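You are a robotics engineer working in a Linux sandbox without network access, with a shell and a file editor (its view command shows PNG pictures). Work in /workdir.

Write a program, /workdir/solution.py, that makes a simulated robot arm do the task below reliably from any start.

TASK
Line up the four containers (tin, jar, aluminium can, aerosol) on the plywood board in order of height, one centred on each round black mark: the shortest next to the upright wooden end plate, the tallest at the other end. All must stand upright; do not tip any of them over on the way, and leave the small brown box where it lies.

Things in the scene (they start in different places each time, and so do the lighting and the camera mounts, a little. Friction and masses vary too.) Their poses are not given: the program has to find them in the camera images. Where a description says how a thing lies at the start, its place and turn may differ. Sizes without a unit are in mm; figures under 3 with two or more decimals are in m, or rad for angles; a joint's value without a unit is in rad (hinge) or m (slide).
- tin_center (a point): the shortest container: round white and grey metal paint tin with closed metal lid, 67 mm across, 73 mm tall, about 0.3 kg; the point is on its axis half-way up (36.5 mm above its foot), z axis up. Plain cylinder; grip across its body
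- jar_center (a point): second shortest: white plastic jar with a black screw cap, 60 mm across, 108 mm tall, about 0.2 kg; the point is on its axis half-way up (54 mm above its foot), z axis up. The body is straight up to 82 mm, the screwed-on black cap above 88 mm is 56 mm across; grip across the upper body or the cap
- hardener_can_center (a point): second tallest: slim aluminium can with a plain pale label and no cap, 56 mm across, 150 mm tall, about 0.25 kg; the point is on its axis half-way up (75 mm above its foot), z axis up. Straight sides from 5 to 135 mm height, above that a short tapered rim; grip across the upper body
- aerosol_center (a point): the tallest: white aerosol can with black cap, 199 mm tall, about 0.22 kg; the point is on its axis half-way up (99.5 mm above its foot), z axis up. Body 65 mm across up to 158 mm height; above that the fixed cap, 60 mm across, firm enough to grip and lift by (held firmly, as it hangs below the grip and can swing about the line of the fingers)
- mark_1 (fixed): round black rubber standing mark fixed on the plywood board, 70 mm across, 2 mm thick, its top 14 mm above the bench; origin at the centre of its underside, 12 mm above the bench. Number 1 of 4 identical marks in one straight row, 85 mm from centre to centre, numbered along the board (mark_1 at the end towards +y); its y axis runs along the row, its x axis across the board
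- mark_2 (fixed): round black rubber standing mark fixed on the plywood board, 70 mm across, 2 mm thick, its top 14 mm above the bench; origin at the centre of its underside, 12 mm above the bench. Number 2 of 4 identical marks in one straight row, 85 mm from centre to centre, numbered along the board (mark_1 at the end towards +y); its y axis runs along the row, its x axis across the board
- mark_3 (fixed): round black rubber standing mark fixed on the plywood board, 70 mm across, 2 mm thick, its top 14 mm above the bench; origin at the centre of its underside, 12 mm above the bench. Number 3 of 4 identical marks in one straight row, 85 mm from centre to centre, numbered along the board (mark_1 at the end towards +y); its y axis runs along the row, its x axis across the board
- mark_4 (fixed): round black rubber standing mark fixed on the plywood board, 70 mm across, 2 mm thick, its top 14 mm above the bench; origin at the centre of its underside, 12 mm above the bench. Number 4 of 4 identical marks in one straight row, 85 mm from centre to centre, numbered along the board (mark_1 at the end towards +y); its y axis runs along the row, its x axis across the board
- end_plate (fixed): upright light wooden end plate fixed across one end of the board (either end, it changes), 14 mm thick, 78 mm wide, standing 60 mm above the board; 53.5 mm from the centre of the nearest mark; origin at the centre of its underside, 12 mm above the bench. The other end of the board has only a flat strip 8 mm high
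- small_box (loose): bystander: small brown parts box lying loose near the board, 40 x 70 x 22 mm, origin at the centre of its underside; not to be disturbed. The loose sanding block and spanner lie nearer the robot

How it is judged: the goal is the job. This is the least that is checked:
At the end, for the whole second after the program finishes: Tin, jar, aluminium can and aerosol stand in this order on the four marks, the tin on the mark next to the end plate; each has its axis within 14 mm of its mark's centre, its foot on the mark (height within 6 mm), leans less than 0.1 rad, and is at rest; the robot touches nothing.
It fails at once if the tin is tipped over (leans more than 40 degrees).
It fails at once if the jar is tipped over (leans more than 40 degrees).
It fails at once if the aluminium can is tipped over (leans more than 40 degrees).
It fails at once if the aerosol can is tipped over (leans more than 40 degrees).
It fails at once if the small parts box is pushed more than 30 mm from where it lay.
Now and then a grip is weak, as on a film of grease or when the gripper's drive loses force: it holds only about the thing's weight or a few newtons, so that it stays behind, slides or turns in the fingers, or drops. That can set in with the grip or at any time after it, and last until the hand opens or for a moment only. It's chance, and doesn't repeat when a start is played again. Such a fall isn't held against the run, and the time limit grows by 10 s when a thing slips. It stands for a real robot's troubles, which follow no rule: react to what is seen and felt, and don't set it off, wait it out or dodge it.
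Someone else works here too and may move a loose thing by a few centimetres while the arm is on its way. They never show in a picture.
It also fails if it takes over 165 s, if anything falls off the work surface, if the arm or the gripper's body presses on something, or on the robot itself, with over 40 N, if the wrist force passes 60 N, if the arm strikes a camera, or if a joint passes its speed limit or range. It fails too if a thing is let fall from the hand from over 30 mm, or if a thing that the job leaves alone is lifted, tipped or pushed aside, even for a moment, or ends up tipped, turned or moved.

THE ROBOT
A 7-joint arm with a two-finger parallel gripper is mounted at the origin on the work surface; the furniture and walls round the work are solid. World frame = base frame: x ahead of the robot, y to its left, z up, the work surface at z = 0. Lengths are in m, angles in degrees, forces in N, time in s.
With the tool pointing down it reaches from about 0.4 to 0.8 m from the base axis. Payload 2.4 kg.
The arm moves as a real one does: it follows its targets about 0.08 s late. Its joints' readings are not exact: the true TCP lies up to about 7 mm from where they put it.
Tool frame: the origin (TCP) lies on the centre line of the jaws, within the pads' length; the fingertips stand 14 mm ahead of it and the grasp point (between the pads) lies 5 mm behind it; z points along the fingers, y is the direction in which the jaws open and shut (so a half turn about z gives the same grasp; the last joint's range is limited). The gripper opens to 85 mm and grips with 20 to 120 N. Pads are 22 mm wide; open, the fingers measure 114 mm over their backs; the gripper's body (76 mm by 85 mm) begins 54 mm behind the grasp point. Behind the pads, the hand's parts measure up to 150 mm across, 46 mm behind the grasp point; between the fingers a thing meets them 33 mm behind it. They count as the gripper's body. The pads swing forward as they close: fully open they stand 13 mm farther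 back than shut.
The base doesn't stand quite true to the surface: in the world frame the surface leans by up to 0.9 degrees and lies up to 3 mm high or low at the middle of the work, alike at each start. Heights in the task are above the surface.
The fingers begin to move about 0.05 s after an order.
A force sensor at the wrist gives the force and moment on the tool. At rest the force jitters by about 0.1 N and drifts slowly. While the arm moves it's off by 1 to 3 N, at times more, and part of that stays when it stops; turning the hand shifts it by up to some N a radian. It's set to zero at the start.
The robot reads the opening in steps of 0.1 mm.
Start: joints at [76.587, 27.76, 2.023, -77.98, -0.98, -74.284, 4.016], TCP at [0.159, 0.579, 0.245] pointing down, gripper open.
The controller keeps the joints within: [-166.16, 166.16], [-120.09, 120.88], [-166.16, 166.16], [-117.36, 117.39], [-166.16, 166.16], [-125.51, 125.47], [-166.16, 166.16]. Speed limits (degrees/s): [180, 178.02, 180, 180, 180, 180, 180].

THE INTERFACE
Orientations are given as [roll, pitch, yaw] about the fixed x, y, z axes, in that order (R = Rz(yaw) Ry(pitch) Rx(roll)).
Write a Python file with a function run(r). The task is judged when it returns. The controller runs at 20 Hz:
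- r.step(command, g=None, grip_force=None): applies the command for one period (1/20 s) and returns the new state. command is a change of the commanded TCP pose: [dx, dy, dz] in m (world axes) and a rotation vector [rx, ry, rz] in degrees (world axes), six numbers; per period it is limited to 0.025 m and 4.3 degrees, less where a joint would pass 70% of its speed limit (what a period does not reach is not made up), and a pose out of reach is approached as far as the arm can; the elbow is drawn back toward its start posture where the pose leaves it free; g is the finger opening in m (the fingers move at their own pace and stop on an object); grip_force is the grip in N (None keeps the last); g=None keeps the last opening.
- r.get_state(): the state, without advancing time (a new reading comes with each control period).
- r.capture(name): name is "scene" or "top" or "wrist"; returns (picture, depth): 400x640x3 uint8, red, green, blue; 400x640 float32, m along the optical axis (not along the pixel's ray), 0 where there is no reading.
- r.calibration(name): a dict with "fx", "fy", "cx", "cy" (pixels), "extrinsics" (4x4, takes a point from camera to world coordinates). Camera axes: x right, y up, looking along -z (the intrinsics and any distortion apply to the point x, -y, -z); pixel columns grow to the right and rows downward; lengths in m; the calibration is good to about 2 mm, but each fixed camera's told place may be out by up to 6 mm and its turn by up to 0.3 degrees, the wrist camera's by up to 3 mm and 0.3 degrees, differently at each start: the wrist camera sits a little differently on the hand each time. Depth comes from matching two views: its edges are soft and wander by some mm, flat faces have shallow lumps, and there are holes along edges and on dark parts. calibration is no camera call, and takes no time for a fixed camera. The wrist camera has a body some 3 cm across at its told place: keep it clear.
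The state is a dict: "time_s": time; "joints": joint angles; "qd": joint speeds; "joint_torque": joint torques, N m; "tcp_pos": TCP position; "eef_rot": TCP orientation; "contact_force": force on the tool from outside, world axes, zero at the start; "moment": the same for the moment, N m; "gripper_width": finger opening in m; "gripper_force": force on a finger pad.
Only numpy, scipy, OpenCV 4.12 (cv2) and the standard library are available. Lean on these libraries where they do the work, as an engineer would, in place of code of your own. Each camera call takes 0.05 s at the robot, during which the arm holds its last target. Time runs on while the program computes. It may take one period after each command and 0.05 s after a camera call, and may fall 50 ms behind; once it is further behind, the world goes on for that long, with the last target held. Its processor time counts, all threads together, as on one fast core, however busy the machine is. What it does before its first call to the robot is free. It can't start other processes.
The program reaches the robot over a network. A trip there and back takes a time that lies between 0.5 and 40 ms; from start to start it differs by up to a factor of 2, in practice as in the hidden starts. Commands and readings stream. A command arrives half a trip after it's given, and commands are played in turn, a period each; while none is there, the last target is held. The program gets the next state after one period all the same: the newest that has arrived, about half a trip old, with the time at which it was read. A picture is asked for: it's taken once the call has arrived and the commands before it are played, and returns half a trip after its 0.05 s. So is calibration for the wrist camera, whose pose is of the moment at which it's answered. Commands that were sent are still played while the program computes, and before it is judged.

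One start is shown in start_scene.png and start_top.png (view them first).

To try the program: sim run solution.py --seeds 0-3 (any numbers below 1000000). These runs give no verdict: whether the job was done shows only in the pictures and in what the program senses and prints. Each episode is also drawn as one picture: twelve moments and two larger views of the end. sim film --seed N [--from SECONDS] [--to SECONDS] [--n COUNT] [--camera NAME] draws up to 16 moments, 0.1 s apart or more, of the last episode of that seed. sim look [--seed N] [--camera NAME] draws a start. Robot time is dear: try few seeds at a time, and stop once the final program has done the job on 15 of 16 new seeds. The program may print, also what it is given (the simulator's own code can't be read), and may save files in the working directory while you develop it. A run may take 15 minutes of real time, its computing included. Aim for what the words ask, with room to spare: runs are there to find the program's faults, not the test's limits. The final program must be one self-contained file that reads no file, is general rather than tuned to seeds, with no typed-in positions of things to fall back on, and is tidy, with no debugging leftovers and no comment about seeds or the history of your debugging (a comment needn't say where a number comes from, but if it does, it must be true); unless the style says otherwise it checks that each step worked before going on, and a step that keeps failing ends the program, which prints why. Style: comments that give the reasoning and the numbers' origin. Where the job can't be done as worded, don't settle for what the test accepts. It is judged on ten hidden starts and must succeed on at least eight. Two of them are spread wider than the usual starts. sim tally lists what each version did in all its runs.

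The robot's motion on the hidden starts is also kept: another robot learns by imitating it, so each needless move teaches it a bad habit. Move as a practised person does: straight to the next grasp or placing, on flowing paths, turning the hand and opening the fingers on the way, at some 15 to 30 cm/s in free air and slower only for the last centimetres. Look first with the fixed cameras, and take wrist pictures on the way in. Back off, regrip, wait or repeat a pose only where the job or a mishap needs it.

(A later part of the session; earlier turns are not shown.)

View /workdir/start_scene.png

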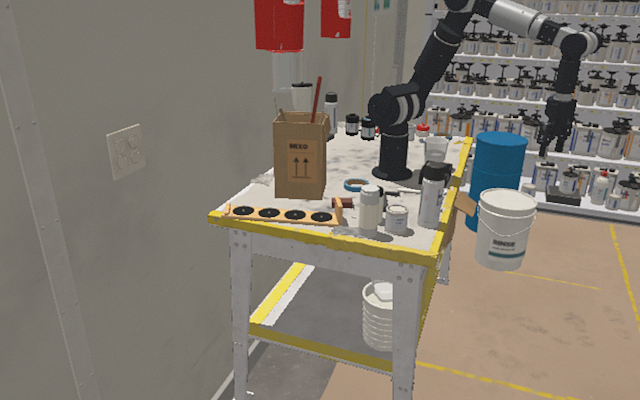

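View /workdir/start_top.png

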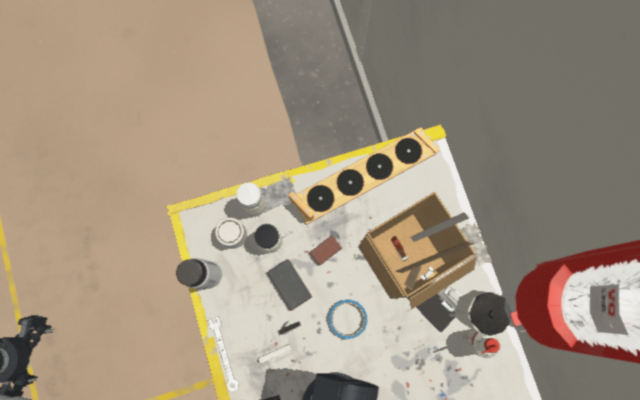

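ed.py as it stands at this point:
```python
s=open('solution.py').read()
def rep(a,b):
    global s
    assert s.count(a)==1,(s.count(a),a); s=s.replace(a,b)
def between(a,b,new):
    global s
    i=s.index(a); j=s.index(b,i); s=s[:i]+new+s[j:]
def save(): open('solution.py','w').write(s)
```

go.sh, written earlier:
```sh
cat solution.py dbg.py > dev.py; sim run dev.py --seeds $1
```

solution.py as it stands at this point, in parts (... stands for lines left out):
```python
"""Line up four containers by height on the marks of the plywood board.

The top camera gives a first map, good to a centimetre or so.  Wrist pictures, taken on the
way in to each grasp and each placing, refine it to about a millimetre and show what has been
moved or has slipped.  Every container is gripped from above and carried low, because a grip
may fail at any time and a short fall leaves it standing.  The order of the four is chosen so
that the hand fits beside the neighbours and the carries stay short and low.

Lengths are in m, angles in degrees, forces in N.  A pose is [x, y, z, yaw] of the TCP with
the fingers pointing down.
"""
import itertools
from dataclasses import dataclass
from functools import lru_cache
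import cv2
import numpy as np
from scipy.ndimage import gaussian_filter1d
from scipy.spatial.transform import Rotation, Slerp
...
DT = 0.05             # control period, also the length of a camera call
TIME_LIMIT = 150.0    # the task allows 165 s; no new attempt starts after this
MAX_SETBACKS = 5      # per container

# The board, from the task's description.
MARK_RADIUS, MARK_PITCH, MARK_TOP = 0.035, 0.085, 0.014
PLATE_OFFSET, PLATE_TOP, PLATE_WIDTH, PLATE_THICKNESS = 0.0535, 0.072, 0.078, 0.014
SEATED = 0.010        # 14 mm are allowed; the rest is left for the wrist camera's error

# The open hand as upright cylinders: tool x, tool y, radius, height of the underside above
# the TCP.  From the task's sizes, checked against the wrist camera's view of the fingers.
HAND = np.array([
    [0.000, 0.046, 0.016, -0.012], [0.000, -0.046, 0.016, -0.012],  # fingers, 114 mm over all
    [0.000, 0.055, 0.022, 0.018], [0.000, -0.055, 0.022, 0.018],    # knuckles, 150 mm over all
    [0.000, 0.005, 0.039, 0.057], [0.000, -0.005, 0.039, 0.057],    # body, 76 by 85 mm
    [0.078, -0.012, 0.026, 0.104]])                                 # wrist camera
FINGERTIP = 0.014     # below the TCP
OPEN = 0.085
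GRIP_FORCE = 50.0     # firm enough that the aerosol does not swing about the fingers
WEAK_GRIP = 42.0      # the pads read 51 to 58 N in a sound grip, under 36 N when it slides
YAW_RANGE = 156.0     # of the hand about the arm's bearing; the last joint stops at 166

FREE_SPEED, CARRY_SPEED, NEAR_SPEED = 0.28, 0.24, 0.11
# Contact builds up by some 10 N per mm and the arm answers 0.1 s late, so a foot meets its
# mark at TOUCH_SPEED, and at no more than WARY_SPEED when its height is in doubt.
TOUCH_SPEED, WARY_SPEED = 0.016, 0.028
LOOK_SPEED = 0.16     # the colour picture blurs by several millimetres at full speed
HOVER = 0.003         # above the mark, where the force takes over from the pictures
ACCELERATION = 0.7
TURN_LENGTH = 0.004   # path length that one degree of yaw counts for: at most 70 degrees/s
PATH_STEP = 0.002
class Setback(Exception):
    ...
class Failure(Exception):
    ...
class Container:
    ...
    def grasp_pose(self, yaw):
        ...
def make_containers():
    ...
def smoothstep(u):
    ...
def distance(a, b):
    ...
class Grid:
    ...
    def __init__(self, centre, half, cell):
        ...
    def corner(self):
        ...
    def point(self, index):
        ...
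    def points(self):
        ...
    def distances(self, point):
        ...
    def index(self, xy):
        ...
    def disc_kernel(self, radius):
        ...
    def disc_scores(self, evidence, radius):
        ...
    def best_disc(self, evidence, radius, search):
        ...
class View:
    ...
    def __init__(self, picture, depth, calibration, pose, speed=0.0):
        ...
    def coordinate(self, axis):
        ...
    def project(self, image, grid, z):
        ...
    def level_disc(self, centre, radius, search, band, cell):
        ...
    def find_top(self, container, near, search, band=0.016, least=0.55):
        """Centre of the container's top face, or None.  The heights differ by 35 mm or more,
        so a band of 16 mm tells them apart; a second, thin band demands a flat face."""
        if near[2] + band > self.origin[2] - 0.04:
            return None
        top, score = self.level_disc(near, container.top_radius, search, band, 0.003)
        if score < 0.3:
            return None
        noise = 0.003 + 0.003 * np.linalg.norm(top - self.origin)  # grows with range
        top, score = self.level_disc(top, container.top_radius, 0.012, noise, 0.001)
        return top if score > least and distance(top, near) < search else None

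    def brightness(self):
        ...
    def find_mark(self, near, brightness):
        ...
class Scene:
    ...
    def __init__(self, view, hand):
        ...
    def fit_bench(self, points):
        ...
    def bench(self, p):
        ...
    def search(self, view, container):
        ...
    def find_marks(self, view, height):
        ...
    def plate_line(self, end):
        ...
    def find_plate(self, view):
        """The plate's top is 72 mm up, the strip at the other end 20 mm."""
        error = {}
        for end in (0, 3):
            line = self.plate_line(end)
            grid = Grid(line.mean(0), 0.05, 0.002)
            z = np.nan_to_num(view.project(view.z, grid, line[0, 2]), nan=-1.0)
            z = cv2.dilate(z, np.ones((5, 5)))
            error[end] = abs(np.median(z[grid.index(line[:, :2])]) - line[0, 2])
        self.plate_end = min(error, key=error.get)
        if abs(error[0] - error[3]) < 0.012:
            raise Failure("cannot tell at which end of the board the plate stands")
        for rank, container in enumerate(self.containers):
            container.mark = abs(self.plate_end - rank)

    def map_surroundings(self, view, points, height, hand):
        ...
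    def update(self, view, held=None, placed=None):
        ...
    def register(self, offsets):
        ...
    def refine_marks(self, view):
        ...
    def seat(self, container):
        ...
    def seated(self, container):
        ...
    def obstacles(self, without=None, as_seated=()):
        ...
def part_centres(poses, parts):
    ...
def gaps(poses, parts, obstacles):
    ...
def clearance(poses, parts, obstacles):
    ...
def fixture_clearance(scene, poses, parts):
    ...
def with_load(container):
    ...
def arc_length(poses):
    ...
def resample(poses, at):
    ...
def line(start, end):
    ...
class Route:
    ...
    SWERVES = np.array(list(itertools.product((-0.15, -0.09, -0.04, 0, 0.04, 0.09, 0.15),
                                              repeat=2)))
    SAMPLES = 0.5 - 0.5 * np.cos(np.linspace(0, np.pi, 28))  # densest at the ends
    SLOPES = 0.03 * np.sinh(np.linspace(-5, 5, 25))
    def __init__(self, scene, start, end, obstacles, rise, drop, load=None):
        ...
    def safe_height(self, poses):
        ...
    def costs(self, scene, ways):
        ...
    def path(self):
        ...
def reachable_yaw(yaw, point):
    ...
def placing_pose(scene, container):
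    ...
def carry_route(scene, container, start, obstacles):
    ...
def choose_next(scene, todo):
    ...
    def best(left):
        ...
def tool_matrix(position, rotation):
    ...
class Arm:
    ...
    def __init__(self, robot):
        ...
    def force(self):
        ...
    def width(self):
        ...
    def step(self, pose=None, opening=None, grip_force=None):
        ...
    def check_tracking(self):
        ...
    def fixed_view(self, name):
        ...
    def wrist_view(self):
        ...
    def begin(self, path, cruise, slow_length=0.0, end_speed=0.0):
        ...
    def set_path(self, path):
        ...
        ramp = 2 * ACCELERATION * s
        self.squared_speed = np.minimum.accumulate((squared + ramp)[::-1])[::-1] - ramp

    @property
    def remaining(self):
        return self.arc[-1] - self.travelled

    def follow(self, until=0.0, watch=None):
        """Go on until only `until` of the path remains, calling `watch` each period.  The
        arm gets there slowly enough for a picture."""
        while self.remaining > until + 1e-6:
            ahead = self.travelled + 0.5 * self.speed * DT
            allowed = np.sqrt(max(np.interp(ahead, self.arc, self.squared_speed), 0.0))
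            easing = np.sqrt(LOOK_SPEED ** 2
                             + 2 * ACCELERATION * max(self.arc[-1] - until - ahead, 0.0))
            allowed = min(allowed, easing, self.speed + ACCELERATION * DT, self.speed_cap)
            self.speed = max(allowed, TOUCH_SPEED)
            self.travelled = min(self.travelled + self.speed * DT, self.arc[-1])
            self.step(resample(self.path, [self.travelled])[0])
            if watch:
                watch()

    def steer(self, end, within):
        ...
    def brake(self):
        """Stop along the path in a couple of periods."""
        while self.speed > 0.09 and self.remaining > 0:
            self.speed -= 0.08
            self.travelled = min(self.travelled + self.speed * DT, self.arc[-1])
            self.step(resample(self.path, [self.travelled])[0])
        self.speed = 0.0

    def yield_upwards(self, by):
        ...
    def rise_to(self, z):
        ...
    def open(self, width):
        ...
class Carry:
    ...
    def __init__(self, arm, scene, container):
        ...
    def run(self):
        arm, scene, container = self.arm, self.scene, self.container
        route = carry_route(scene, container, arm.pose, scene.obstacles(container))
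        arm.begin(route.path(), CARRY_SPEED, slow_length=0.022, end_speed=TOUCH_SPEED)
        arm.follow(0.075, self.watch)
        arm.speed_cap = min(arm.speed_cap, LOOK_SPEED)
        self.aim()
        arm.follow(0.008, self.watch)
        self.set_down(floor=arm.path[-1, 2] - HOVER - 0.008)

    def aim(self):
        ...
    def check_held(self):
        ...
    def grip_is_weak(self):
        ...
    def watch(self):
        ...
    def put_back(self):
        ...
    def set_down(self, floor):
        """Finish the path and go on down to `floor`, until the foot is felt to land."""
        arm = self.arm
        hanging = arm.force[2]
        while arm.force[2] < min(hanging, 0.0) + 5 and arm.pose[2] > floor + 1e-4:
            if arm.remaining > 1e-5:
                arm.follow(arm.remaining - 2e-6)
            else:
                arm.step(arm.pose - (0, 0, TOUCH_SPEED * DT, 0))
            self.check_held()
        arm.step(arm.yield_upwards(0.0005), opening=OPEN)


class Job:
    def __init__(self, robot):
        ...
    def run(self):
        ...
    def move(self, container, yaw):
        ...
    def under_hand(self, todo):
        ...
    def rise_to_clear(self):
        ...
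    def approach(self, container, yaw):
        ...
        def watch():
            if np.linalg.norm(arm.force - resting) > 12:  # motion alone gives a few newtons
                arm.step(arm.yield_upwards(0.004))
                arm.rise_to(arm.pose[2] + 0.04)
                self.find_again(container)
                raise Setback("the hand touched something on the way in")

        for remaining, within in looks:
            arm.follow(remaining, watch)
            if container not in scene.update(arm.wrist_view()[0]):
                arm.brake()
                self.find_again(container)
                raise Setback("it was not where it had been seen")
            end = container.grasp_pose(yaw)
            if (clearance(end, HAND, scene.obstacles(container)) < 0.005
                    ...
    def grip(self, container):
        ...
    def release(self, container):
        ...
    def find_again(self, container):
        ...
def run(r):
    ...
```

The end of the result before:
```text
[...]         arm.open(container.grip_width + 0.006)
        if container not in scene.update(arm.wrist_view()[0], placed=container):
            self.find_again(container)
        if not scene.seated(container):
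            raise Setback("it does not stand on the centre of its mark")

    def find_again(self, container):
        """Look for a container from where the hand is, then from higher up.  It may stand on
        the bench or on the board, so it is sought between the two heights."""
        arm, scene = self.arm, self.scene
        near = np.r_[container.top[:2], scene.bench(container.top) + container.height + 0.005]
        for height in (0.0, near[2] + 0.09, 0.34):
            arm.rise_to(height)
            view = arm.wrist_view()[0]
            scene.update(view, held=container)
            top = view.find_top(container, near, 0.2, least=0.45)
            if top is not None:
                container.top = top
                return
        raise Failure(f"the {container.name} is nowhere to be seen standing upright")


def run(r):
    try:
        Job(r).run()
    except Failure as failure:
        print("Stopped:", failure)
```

```bash
cd /workdir; python3 - <<'E'
from ed import *
rep('SEATED = 0.010 ','SEATED = 0.008 ')
rep('refine it to about a millimetre and show what has been\nmoved or has slipped.  Every container is gripped from above and carried low, because a grip\nmay fail at any time and a short fall leaves it standing.  The order of the four is chosen so\nthat the hand fits beside the neighbours and the carries stay short and low.',
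    'refine it to a few millimetres and show what has been\nmoved or has slipped.  Every container is gripped from above and carried as low as the things\nin the way allow, because a grip may fail at any time and a short fall does least harm.  The\norder of the four is chosen so that the hand fits beside the neighbours and the carries stay\nshort and low.')
rep('the pads read 51 to 58 N in a sound grip, under 36 N when it slides','the pads read over 50 N in a sound grip and under 40 N when it slides')
between('            line = self.plate_line(end)','        self.plate_end = min','''            edge = self.plate_line(end)
            grid = Grid(edge.mean(0), 0.05, 0.002)
            z = np.nan_to_num(view.project(view.z, grid, edge[0, 2]), nan=-1.0)
            z = cv2.dilate(z, np.ones((5, 5)))  # the thin top edge reads low in soft depth
            error[end] = abs(np.median(z[grid.index(edge[:, :2])]) - edge[0, 2])
''')
rep('''The heights differ by 35 mm or more,
        so a band''','''The heights differ by 38 mm or more,
        so a band''')
rep('''    def follow(self, until=0.0, watch=None):''','''    def advance(self):
        self.travelled = min(self.travelled + self.speed * DT, self.arc[-1])
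        self.step(resample(self.path, [self.travelled])[0])

    def follow(self, until=0.0, watch=None):''')
rep('''            self.speed = max(allowed, TOUCH_SPEED)
            self.travelled = min(self.travelled + self.speed * DT, self.arc[-1])
            self.step(resample(self.path, [self.travelled])[0])
''','''            self.speed = max(allowed, TOUCH_SPEED)
            self.advance()
''')
rep('''            self.speed -= 0.08
            self.travelled = min(self.travelled + self.speed * DT, self.arc[-1])
            self.step(resample(self.path, [self.travelled])[0])
''','''            self.speed -= 0.08
            self.advance()
''')
rep('arm.follow(arm.remaining - 2e-6)','arm.follow(arm.remaining - 2e-6)  # one period')
rep('''        hanging = arm.force[2]
''','''        hanging = arm.force[2]  # the weight, 2 to 3 N, and the sensor's drift
''')
rep('''        arm.follow(0.075, self.watch)
''','''        arm.follow(0.075, self.watch)  # the foot is still well above the mark
''')
rep('''            if (clearance(end, HAND, scene.obstacles(container)) < 0.005''','''            if (clearance(end, HAND, scene.obstacles(container)) < 0.006''')
save()
E
sed -n 308,600p solution.py; awk 'length>100' solution.py; time sim run solution.py --seeds 100-115
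```

```text
    def find_plate(self, view):
        """The plate's top is 72 mm up, the strip at the other end 20 mm."""
        error = {}
        for end in (0, 3):
            edge = self.plate_line(end)
            grid = Grid(edge.mean(0), 0.05, 0.002)
            z = np.nan_to_num(view.project(view.z, grid, edge[0, 2]), nan=-1.0)
            z = cv2.dilate(z, np.ones((5, 5)))  # the thin top edge reads low in soft depth
            error[end] = abs(np.median(z[grid.index(edge[:, :2])]) - edge[0, 2])
        self.plate_end = min(error, key=error.get)
        if abs(error[0] - error[3]) < 0.012:
            raise Failure("cannot tell at which end of the board the plate stands")
        for rank, container in enumerate(self.containers):
            container.mark = abs(self.plate_end - rank)

    def map_surroundings(self, view, points, height, hand):
        """Distances to the nearest tall fixture (wall, carton) and to the bench's edge."""
        tall = points[(height > PLATE_TOP + 0.02) & (height < 0.6)]
        for container in self.containers:  # with the smear that soft depth leaves behind them
            tall = tall[(distance(tall, container.top) > container.radius + 0.075)
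                        | (tall[:, 2] > container.top[2] + 0.02)]
        along_arm = np.clip(tall[:, :2] @ hand[:2] / (hand[:2] @ hand[:2]), 0, 1)
        tall = tall[distance(tall, np.outer(along_arm, hand[:2])) > 0.2]
        free = np.ones((self.map.size,) * 2, np.uint8)
        free[self.map.index(tall[:, :2])] = 0
        bench = ~(view.project(view.z, self.map, 0.0) < -0.08)
        self.to_fixture, self.to_edge = (
            cv2.distanceTransform(mask.astype(np.uint8), cv2.DIST_L2, 5) * self.map.cell
            for mask in (free, bench))

    def update(self, view, held=None, placed=None):
        """Take in a wrist picture; returns the containers that it showed."""
        seen = {}
        for container in self.containers:
            if container is not held:
                # Less than the 56 mm at which the next container could stand.
                top = view.find_top(container, container.top, 0.052)
                if top is not None:
                    seen[container] = top
        if self.shift is None:
            self.register([top - container.top for container, top in seen.items()])
        for container, top in seen.items():
            # A placed container was measured from close by and at rest; a passing view
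            # overrules that only if it shows a real change.
            if (container is placed or not self.seated(container)
                    or distance(top, container.top) > 0.007):
                container.top = top
        self.refine_marks(view)
        return seen

    def register(self, offsets):
        """The top camera's error (6 mm and 0.3 degrees at 1.4 m, plus the arm's 7 mm) is
        much the same everywhere, so the first containers seen from the wrist correct all."""
        offsets = np.array([offset for offset in offsets if np.hypot(*offset[:2]) < 0.021])
        if len(offsets):
            # Leave out one that was moved: keep those that agree with the likeliest.
            apart = distance(offsets[:, None], offsets)
            likeliest = (apart.sum(1) + 0.3 * distance(offsets, np.zeros(2))).argmin()
            self.shift = offsets[apart[likeliest] < 0.007].mean(0)
            for container in self.containers:
                container.top = container.top + self.shift
            self.map.centre += self.shift[:2]
            self.plane[2] += self.shift[2]
            if not self.mark_weight:
                self.marks = self.marks + self.shift

    def refine_marks(self, view):
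        """The row is rigid, so any bare mark places all four; near, sharp views count most."""
        brightness = view.brightness()
        for index in range(4):
            if sighting := view.find_mark(self.marks[index], brightness):
                found, in_view = sighting
                weight = in_view ** 3 * np.linalg.norm(found - view.origin) ** -6
                weight /= 1 + (view.speed / 0.1) ** 2
                self.mark_weight = 0.5 * self.mark_weight + weight
                self.marks = self.marks + (found - self.marks[index]) * weight / self.mark_weight

    def seat(self, container):
        """Where the container's top is when it stands on its mark."""
        return self.marks[container.mark] + (0, 0, container.height)

    def seated(self, container):
        seat = self.seat(container)
        return distance(container.top, seat) < SEATED and abs(container.top[2] - seat[2]) < 0.007

    def obstacles(self, without=None, as_seated=()):
        """Upright cylinders [x, y, radius, top z]: the plate and the containers."""
        rows = [[x, y, 0.009, z] for x, y, z in self.plate_line(self.plate_end)]
        for container in self.containers:
            if container is not without:
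                x, y, z = self.seat(container) if container in as_seated else container.top
                rows.append([x, y, container.radius, z])
        return np.array(rows)


# ---------------------------------------------------------------------------- planning

def part_centres(poses, parts):
    """World x and y of each cylinder of the hand (tool z down, so tool y is mirrored)."""
    yaw = np.radians(poses[..., 3:4])
    c, s = np.cos(yaw), np.sin(yaw)
    return np.stack([poses[..., 0:1] + c * parts[:, 0] + s * parts[:, 1],
                     poses[..., 1:2] + s * parts[:, 0] - c * parts[:, 1]], -1)


def gaps(poses, parts, obstacles):
    """Horizontal gap between each part and each obstacle."""
    centres = part_centres(poses, parts).astype(np.float32)[..., None, :]
    d = centres - obstacles[:, :2].astype(np.float32)
    radii = (parts[:, 2:3] + obstacles[:, 2]).astype(np.float32)
    return np.sqrt(d[..., 0] ** 2 + d[..., 1] ** 2) - radii


def clearance(poses, parts, obstacles):
    """Least gap to the obstacles that reach up to a part, or to within 6 mm of it."""
    beside = obstacles[:, 3] + 0.006 > poses[..., 2, None, None] + parts[:, 3:4]
    return np.where(beside, gaps(poses, parts, obstacles), 1.0).min((-2, -1))


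def fixture_clearance(scene, poses, parts):
    return (scene.to_fixture[scene.map.index(part_centres(poses, parts))] - parts[:, 2]).min(-1)


def with_load(container):
    foot = container.grip_depth - container.height
    return np.vstack([HAND, [0, 0, container.radius, foot]])


def arc_length(poses):
    steps = np.diff(poses * (1, 1, 1, TURN_LENGTH), axis=0)
    return np.r_[0, np.cumsum(np.linalg.norm(steps, axis=1))]


def resample(poses, at):
    length = arc_length(poses)
    return np.column_stack([np.interp(at, length, column) for column in poses.T])


def line(start, end):
    return np.linspace(start, end, 40)


class Route:
    """A way from pose to pose: straight up, across on a gentle curve, straight down."""

    SWERVES = np.array(list(itertools.product((-0.15, -0.09, -0.04, 0, 0.04, 0.09, 0.15),
                                              repeat=2)))
    SAMPLES = 0.5 - 0.5 * np.cos(np.linspace(0, np.pi, 28))  # densest at the ends
    SLOPES = 0.03 * np.sinh(np.linspace(-5, 5, 25))

    def __init__(self, scene, start, end, obstacles, rise, drop, load=None):
        self.start, self.end, self.obstacles, self.load = start, end, obstacles, load
        self.parts = with_load(load) if load else HAND
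        self.lowest = start[2] + rise, end[2] + drop
        # The empty hand keeps well off, as things may have been moved since they were seen.
        self.side, self.above = (0.020, 0.018) if load else (0.040, 0.022)

        u = self.SAMPLES
        span = max(distance(start, end), 1e-6)
        sideways = np.array([start[1] - end[1], end[0] - start[0]]) / span
        swerves = self.SWERVES * min(1.0, span / 0.2) * (1.0 if load else 0.5)
        bulge = swerves @ [3 * u * (1 - u) ** 2, 3 * u * u * (1 - u)]
        ways = np.tile(start + np.outer(u, end - start), (len(swerves), 1, 1))
        ways[..., :2] += bulge[..., None] * sideways
        ways[..., 3] = start[3] + (end[3] - start[3]) * smoothstep(u)
        need = np.maximum(self.safe_height(ways), np.interp(u, (0, 1), self.lowest))
        # One arch instead of steps: the lowest of the straight lines that clear all needs.
        lines = self.SLOPES[:, None, None] * u
        ways[..., 2] = ((need - lines).max(-1, keepdims=True) + lines).min(0)
        costs = self.costs(scene, ways) + 4 * (swerves ** 2 + np.diff(swerves) ** 2).sum(1)
        self.way, self.cost = ways[costs.argmin()], costs.min()

    def safe_height(self, poses):
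        """The least TCP height at which the hand and its load pass over the obstacles."""
        side = self.side
        if self.load:  # a load starts and ends nearer its neighbours, and may draw away low
            for pose in (self.start, self.end):
                side = np.minimum(side, gaps(pose, self.parts, self.obstacles) - 0.002
                                  + 0.2 * distance(poses, pose)[..., None, None])
            side = np.maximum(side, 0.005)
        over = self.obstacles[:, 3] + self.above - self.parts[:, 3:4]
        return np.where(gaps(poses, self.parts, self.obstacles) < side, over, 0.0).max((-2, -1))

    def costs(self, scene, ways):
        """In metres of travel.  Height and the bench's edge count for a load: it may fall."""
        steps = distance(ways[:, 1:], ways[:, :-1])
        hazard = 300 * np.maximum(0, 0.03 - fixture_clearance(scene, ways, self.parts))
        if self.load:
            hazard += 12 * (ways[..., 2] - min(self.lowest))
            hazard += 100 * np.maximum(0, 0.05 - scene.to_edge[scene.map.index(ways[..., :2])])
        climb = 2 * ways[..., 2].max(1) - self.start[2] - self.end[2]
        return ((1 + hazard[:, 1:]) * steps).sum(1) + climb

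    def path(self):
        """The route with its corners rounded, raised until the rounding cuts nothing."""
        way = self.way.copy()
        rounding = min(0.020 if self.load else 0.032, 0.004 + arc_length(way)[-1] / 3) / PATH_STEP
        for _ in range(12):
            corners = np.vstack([self.start, way, self.end])
            length = arc_length(corners)[-1]
            path = resample(corners, np.linspace(0, length, int(length / PATH_STEP) + 3))
            pad = int(4 * rounding) + 2  # mirrored ends keep the start and the end in place
            path = np.pad(path, ((pad, pad), (0, 0)), "reflect", reflect_type="odd")
            path = gaussian_filter1d(path, rounding, axis=0)[pad:-pad]
            out, back = distance(path, self.start), distance(path, self.end)
            need = np.maximum(self.safe_height(path),
                              np.interp(out / (out + back + 1e-9), (0, 1), self.lowest))
            short = np.where(np.minimum(out, back) > 0.003, need - path[:, 2], 0.0)
            if short.max() < 0.002:
                break
            halves = [short.max(where=half, initial=0.0) for half in (out < back, out >= back)]
            way[:, 2] += np.interp(self.SAMPLES, (0, 1), halves)
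        return path


def reachable_yaw(yaw, point):
    """Inside 0.43 m the elbow swings out, which used 32 degrees of the last joint's range
    when measured at 0.36 m."""
    bearing = np.degrees(np.arctan2(point[1], point[0]))
    span = YAW_RANGE - 32 * max(0.0, 0.43 - np.hypot(point[0], point[1])) / 0.07
    return np.clip(yaw, bearing - span, bearing + span)


def placing_pose(scene, container):
    """Jaws across the board, where there is room for them, and the camera on the +y side,
    away from the wall, where it sees the bare marks and then the next container."""
    seat = scene.seat(container) + (0, 0, HOVER)
    yaw = reachable_yaw(np.degrees(np.arctan2(scene.along[1], scene.along[0])), seat)
    return np.r_[seat[:2], seat[2] - container.grip_depth, yaw]


def carry_route(scene, container, start, obstacles):
    # Straight up by the pads' length first: if the container stays behind, the fingers are
    # off it before they move sideways.  That also clears the small box and the board's strip.
    return Route(scene, start, placing_pose(scene, container), obstacles,
                 rise=container.grip_depth + FINGERTIP, drop=0.021, load=container)


def choose_next(scene, todo):
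    """The container and grasp yaw that begin the cheapest order for all that remain."""

    @lru_cache(maxsize=None)
    def best(left):
        options = []
        for container in left:
            done = [other for other in todo if other not in left]
            obstacles = scene.obstacles(container, done)
            end = placing_pose(scene, container)
            yaws = reachable_yaw(end[3] + np.arange(-150, 76, 7.5), container.top)
            grasps = np.array([container.grasp_pose(yaw) for yaw in yaws])
            room = np.minimum(clearance(grasps, HAND, obstacles),
                              fixture_clearance(scene, grasps, HAND))
            costs = (0.002 * np.abs(yaws - end[3]) + 25 * np.maximum(0, 0.018 - room)
                     + 100 * (room < 0.008))
            costs += 100 * (clearance(end, with_load(container), obstacles) < 0.004)
            grasp = grasps[costs.argmin()]
            cost = costs.min() + carry_route(scene, container, grasp, obstacles).cost
            rest = tuple(other for other in left if other is not container)
            options.append((cost + (best(rest)[0] if rest else 0), container, grasp[3],
                            costs.min() < 100))
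        return min(options, key=lambda option: option[0])

    _, container, yaw, possible = best(tuple(todo))
    if not possible:
        raise Failure(f"no room for the hand to move the {container.name}")
    return container, yaw


# ---------------------------------------------------------------------------- moving

def tool_matrix(position, rotation):
    matrix = np.eye(4)
    matrix[:3, :3], matrix[:3, 3] = rotation.as_matrix(), position
    return matrix


class Arm:
    """Follows paths at a smooth speed and takes wrist pictures on the way."""

    def __init__(self, robot):
        self.robot = robot
        self.wrist = robot.calibration("wrist")  # at rest, so it matches the state
        self.state = robot.get_state()
        turn = Rotation.from_euler("xyz", self.state["eef_rot"], degrees=True)
        tool = tool_matrix(self.state["tcp_pos"], turn)
        self.mount = np.linalg.inv(tool) @ self.wrist["extrinsics"]
        self.pose = np.r_[self.state["tcp_pos"], self.state["eef_rot"][2]]  # as commanded
        self.speed = 0.0

    @property
    def force(self):
        return self.state["contact_force"]

seed 100: ran (28.7 s, 0.19 s of it while the program computed)
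  peaks (forces smoothed over 0.04 s; joint_speed as a share of its limit): {'wrist_N': 24.78, 'joint_speed': 0.34}
  printed:
    Done. Distance from the marks' centres: tin 0.9 mm, jar 0.5 mm, can 1.1 mm, aerosol 2.5 mm
seed 101: ran (28.72 s, 0.19 s of it while the program computed)
  peaks (forces smoothed over 0.04 s; joint_speed as a share of its limit): {'wrist_N': 21.82, 'joint_speed': 0.35}
  printed:
    Done. Distance from the marks' centres: tin 1.1 mm, jar 1.5 mm, can 1.5 mm, aerosol 1.3 mm
seed 102: ran (33.22 s, 0.25 s of it while the program computed)
  peaks (forces smoothed over 0.04 s; joint_speed as a share of its limit): {'wrist_N': 16.86, 'joint_speed': 0.36}; upsets: ['tin was moved 26 mm at 2.3 s']
  printed:
    3.2 s, tin: things have moved, so the grasp is planned anew
    Done. Distance from the marks' centres: tin 1.9 mm, jar 2.4 mm, can 0.9 mm, aerosol 2.5 mm
seed 103: ran (29.97 s, 0.2 s of it while the program computed)
  peaks (forces smoothed over 0.04 s; joint_speed as a share of its limit): {'wrist_N': 26.27, 'joint_speed': 0.33}; upsets: ['tin was moved 18 mm at 2.5 s']
  printed:
    19.0 s, jar: the grip was weak, so it was put back
    Done. Distance from the marks' centres: tin 1.9 mm, jar 0.5 mm, can 2.0 mm, aerosol 1.4 mm
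seed 104: ran (29.1 s, 0.18 s of it while the program computed)
  peaks (forces smoothed over 0.04 s; joint_speed as a share of its limit): {'wrist_N': 15.67, 'joint_speed': 0.35}
  printed:
    Done. Distance from the marks' centres: tin 2.0 mm, jar 1.2 mm, can 3.6 mm, aerosol 0.5 mm
seed 105: ran (31.49 s, 0.2 s of it while the program computed)
  peaks (forces smoothed over 0.04 s; joint_speed as a share of its limit): {'wrist_N': 26.06, 'joint_speed': 0.34}; upsets: ['tin was moved 29 mm at 9.8 s']
  printed:
    13.8 s, can: the grip was weak, so it was put back
    Done. Distance from the marks' centres: tin 2.0 mm, jar 1.3 mm, can 2.4 mm, aerosol 0.7 mm
seed 106: ran (28.67 s, 0.19 s of it while the program computed)
  peaks (forces smoothed over 0.04 s; joint_speed as a share of its limit): {'wrist_N': 23.71, 'joint_speed': 0.35}
  printed:
    Done. Distance from the marks' centres: tin 2.1 mm, jar 1.5 mm, can 0.6 mm, aerosol 0.9 mm
seed 107: ran (31.22 s, 0.2 s of it while the program computed)
  peaks (forces smoothed over 0.04 s; joint_speed as a share of its limit): {'wrist_N': 16.57, 'joint_speed': 0.3}
  printed:
    Done. Distance from the marks' centres: tin 2.4 mm, jar 3.2 mm, can 5.8 mm, aerosol 0.4 mm
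seed 108: ran (29.44 s, 0.13 s of it while the program computed)
  peaks (forces smoothed over 0.04 s; joint_speed as a share of its limit): {'wrist_N': 15.91, 'joint_speed': 0.31}; upsets: ['tin was moved 27 mm at 1.7 s']
  printed:
    Done. Distance from the marks' centres: tin 1.4 mm, jar 1.3 mm, can 0.2 mm, aerosol 1.2 mm
seed 109: ran (28.87 s, 0.2 s of it while the program computed)
  peaks (forces smoothed over 0.04 s; joint_speed as a share of its limit): {'wrist_N': 23.13, 'joint_speed': 0.32}
  printed:
    Done. Distance from the marks' centres: tin 1.1 mm, jar 1.8 mm, can 3.7 mm, aerosol 4.0 mm
seed 110: ran (27.98 s, 0.2 s of it while the program computed)
  peaks (forces smoothed over 0.04 s; joint_speed as a share of its limit): {'wrist_N': 20.25, 'joint_speed': 0.35}
  printed:
    Done. Distance from the marks' centres: tin 1.1 mm, jar 0.6 mm, can 1.5 mm, aerosol 1.5 mm
seed 111: ran (28.5 s, 0.17 s of it while the program computed)
  peaks (forces smoothed over 0.04 s; joint_speed as a share of its limit): {'wrist_N': 13.61, 'joint_speed': 0.34}
  printed:
    Done. Distance from the marks' centres: tin 1.0 mm, jar 1.3 mm, can 0.6 mm, aerosol 1.5 mm
seed 112: ran (29.27 s, 0.17 s of it while the program computed)
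  peaks (forces smoothed over 0.04 s; joint_speed as a share of its limit): {'wrist_N': 14.23, 'joint_speed': 0.28}
  printed:
    Done. Distance from the marks' centres: tin 2.9 mm, jar 2.0 mm, can 1.6 mm, aerosol 4.1 mm
seed 113: ran (30.85 s, 0.18 s of it while the program computed)
  peaks (forces smoothed over 0.04 s; joint_speed as a share of its limit): {'wrist_N': 16.5, 'joint_speed': 0.33}
  printed:
    Done. Distance from the marks' centres: tin 2.2 mm, jar 2.2 mm, can 0.4 mm, aerosol 2.5 mm
seed 114: ran (29.79 s, 0.19 s of it while the program computed)
  peaks (forces smoothed over 0.04 s; joint_speed as a share of its limit): {'wrist_N': 13.55, 'joint_speed': 0.35}
  printed:
    Done. Distance from the marks' centres: tin 1.4 mm, jar 2.0 mm, can 1.1 mm, aerosol 0.8 mm
seed 115: ran (30.65 s, 0.19 s of it while the program computed)
  peaks (forces smoothed over 0.04 s; joint_speed as a share of its limit): {'wrist_N': 18.51, 'joint_speed': 0.37}
  printed:
    Done. Distance from the marks' centres: tin 1.5 mm, jar 2.4 mm, can 1.1 mm, aerosol 1.6 mm
seed 100 drawn, picture: /workdir/pics/film_52_100.png
seed 101 drawn, picture: /workdir/pics/film_52_101.png
seed 102 drawn, picture: /workdir/pics/film_52_102.png
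seed 103 drawn, picture: /workdir/pics/film_52_103.png
seed 104 drawn, picture: /workdir/pics/film_52_104.png
seed 105 drawn, picture: /workdir/pics/film_52_105.png
seed 106 drawn, picture: /workdir/pics/film_52_106.png
seed 107 drawn, picture: /workdir/pics/film_52_107.png
seed 108 drawn, picture: /workdir/pics/film_52_108.png
seed 109 drawn, picture: /workdir/pics/film_52_109.png
seed 110 drawn, picture: /workdir/pics/film_52_110.png
seed 111 drawn, picture: /workdir/pics/film_52_111.png
seed 112 drawn, picture: /workdir/pics/film_52_112.png
seed 113 drawn, picture: /workdir/pics/film_52_113.png
seed 114 drawn, picture: /workdir/pics/film_52_114.png
seed 115 drawn, picture: /workdir/pics/film_52_115.png
16 run

real	3m30.085s
user	0m0.023s
sys	0m0.007s
```

```bash
cd /workdir; python3 - <<'E'
import cv2,numpy as np
T=[]
for k in range(100,116):
    im=cv2.imread('pics/film_52_%d.png'%k)
    a=cv2.resize(im[450+85:450+150,900+75:900+185],(440,260),interpolation=cv2.INTER_CUBIC)
    b=cv2.resize(im[675+110:675+290,600+220:600+480],(376,260),interpolation=cv2.INTER_CUBIC)
    c=cv2.resize(im[675:,100:500],(231,260))
    t=np.hstack([a,b,c]); cv2.putText(t,str(k),(5,22),0,.8,(0,255,255),2); T.append(t)
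for n in (0,1): cv2.imwrite('end%d.png'%n,np.vstack([np.hstack(T[i:i+2]) for i in range(8*n,8*n+8,2)]))
E
sim tally
```

View /workdir/end0.png

View /workdir/end1.png

```text
version 1, grab.py: 8 runs, on seeds 0-7; peak wrist force 0 N, highest fall 0 mm, largest shift of a thing to be left alone 0 mm
version 2, ex.py: 1 runs, on seeds 3; peak wrist force 29 N, highest fall 0 mm, largest shift of a thing to be left alone 0 mm
version 3, dev.py: 4 runs, on seeds 0-3; peak wrist force 31 N, highest fall 0 mm, largest shift of a thing to be left alone 0 mm
version 4, dev.py: 12 runs, on seeds 4-15; peak wrist force 37 N, highest fall 1 mm, largest shift of a thing to be left alone 0 mm
version 5, dev.py: 8 runs, on seeds 1,3,6,9,12-13,16-17; peak wrist force 30 N, highest fall 0 mm, largest shift of a thing to be left alone 0 mm
version 6, reach.py: 1 runs, on seeds 5; peak wrist force 1 N, highest fall 0 mm, largest shift of a thing to be left alone 0 mm
version 7, devinj.py: 2 runs, on seeds 4,7; peak wrist force 21 N, highest fall 10 mm, largest shift of a thing to be left alone 0 mm
version 8, solution.py as it stands: 16 runs, on seeds 100-115; peak wrist force 26 N, highest fall 0 mm, largest shift of a thing to be left alone 0 mm
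```

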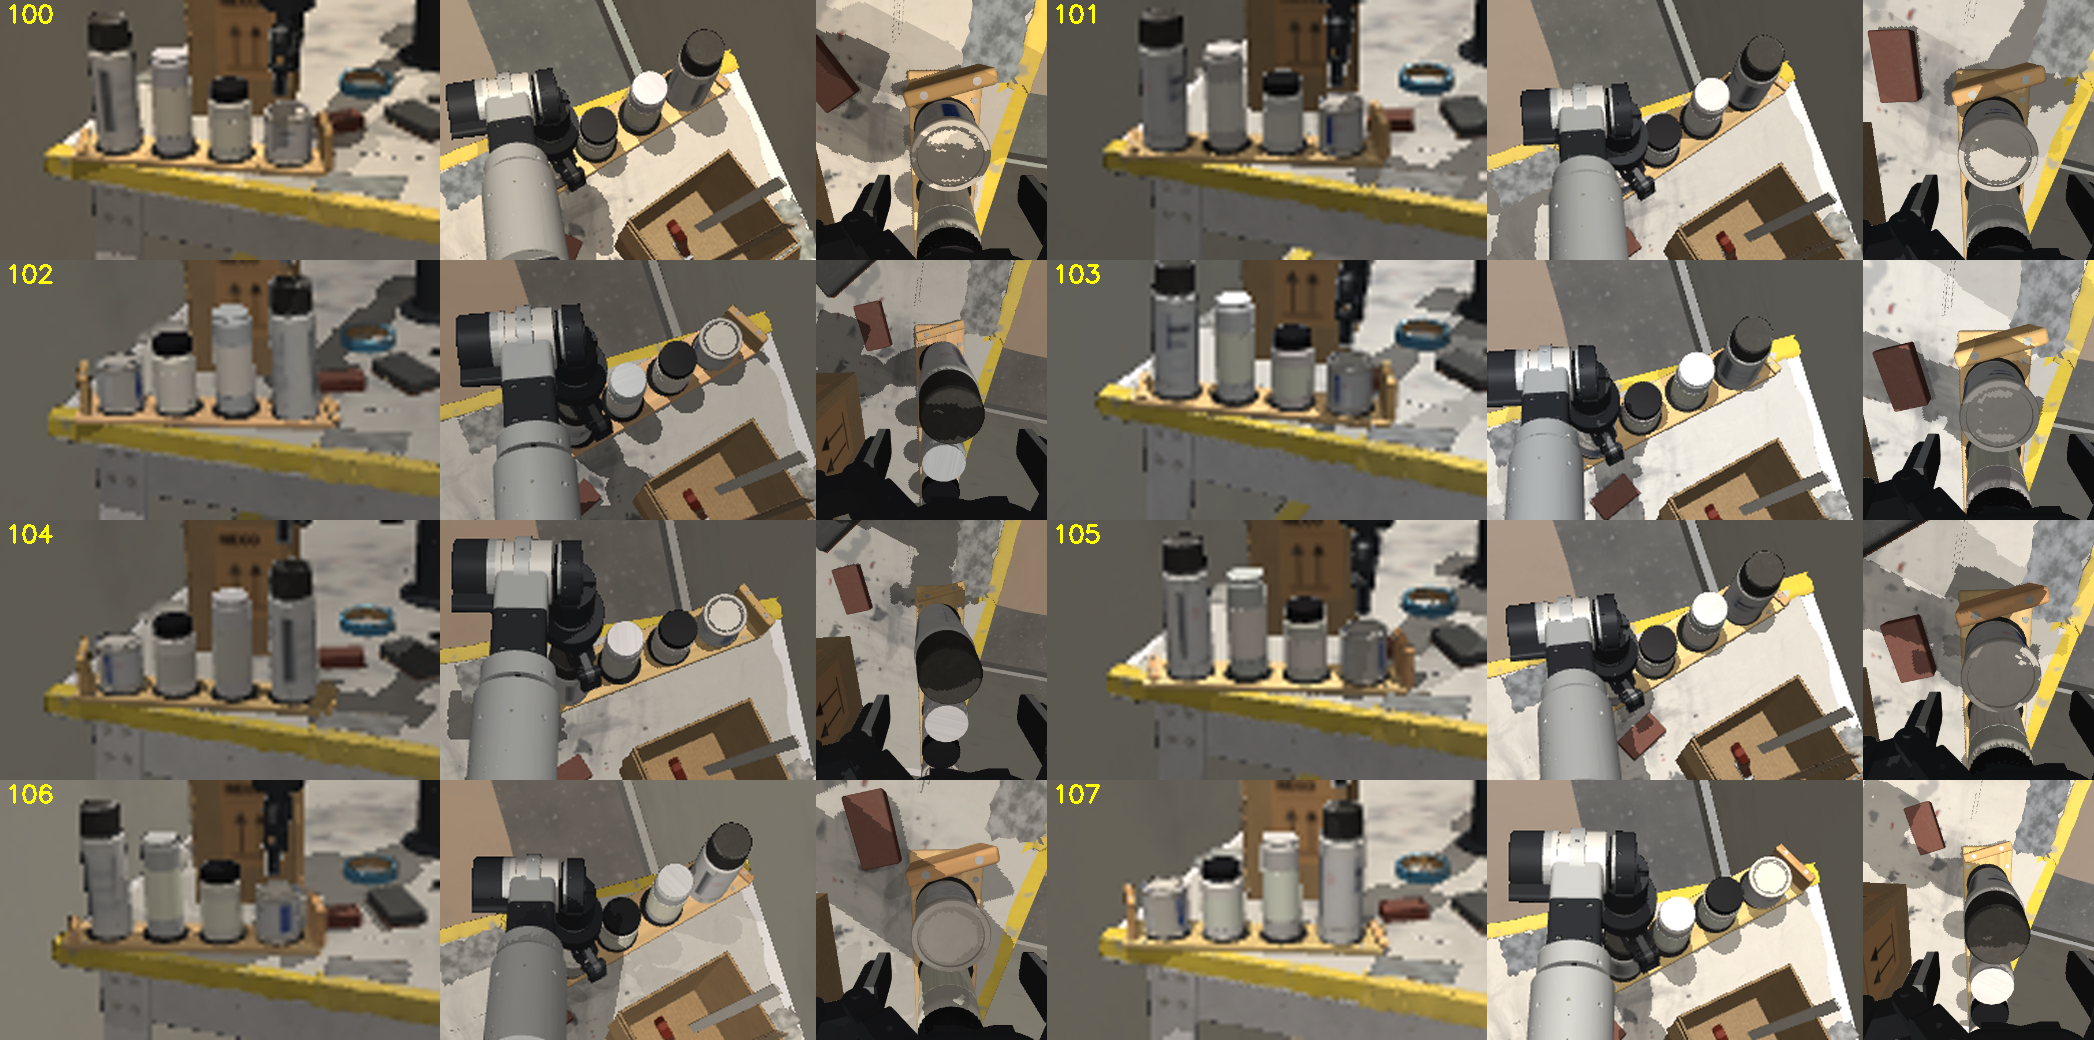

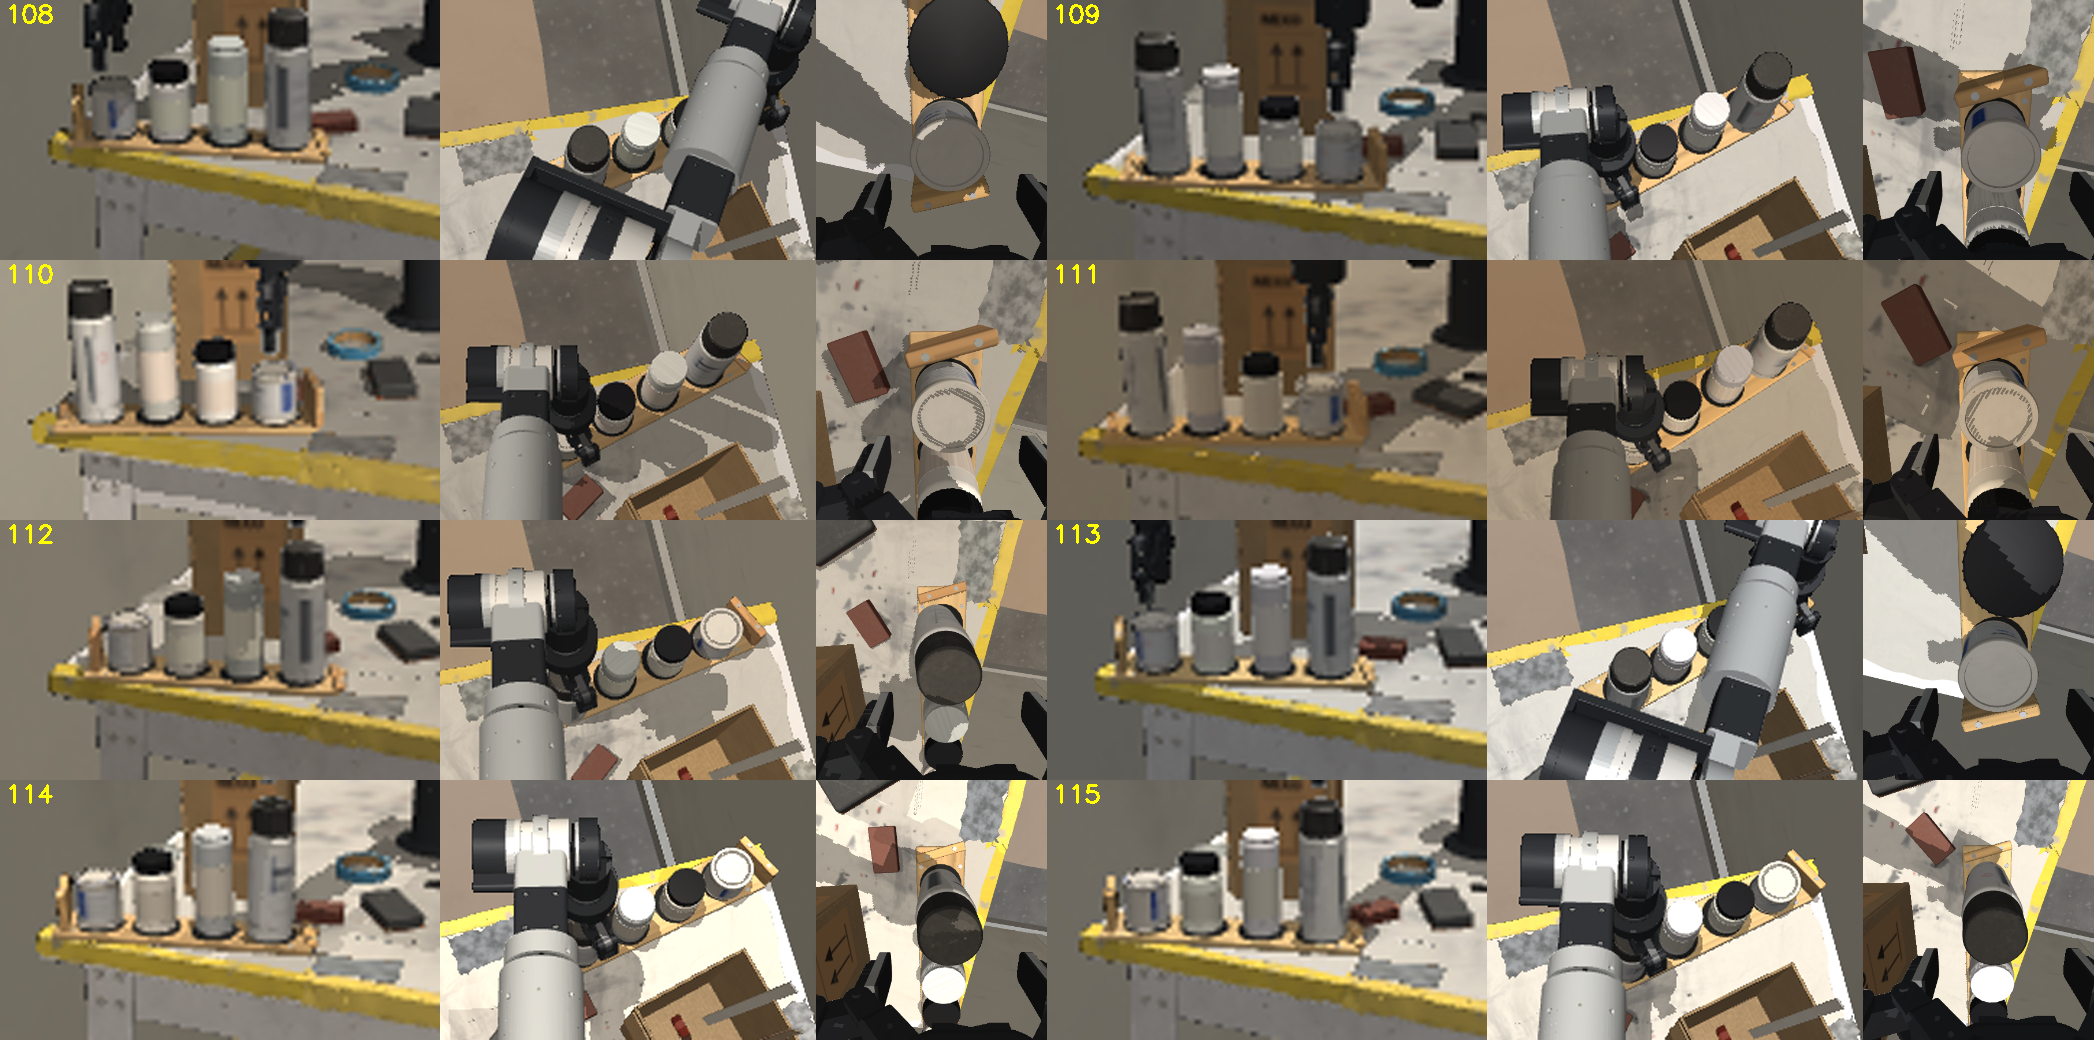

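```bash
cd /workdir; rm -rf data logs __pycache__ grab.py viz.py v[2-5].py t[1-5].py perc.py ex.py ex.pkl dbg.py dev.py devinj.py inj.py ed.py go.sh lg.py rp.py ih.py pl.py reach.py a.png b.png w_*.png end[01].png; ls; sim tally | tail -1
```

```text
pics
solution.py
start_scene.png
start_top.png
version 8, solution.py as it stands: 16 runs, on seeds 100-115; peak wrist force 26 N, highest fall 0 mm, largest shift of a thing to be left alone 0 mm
```

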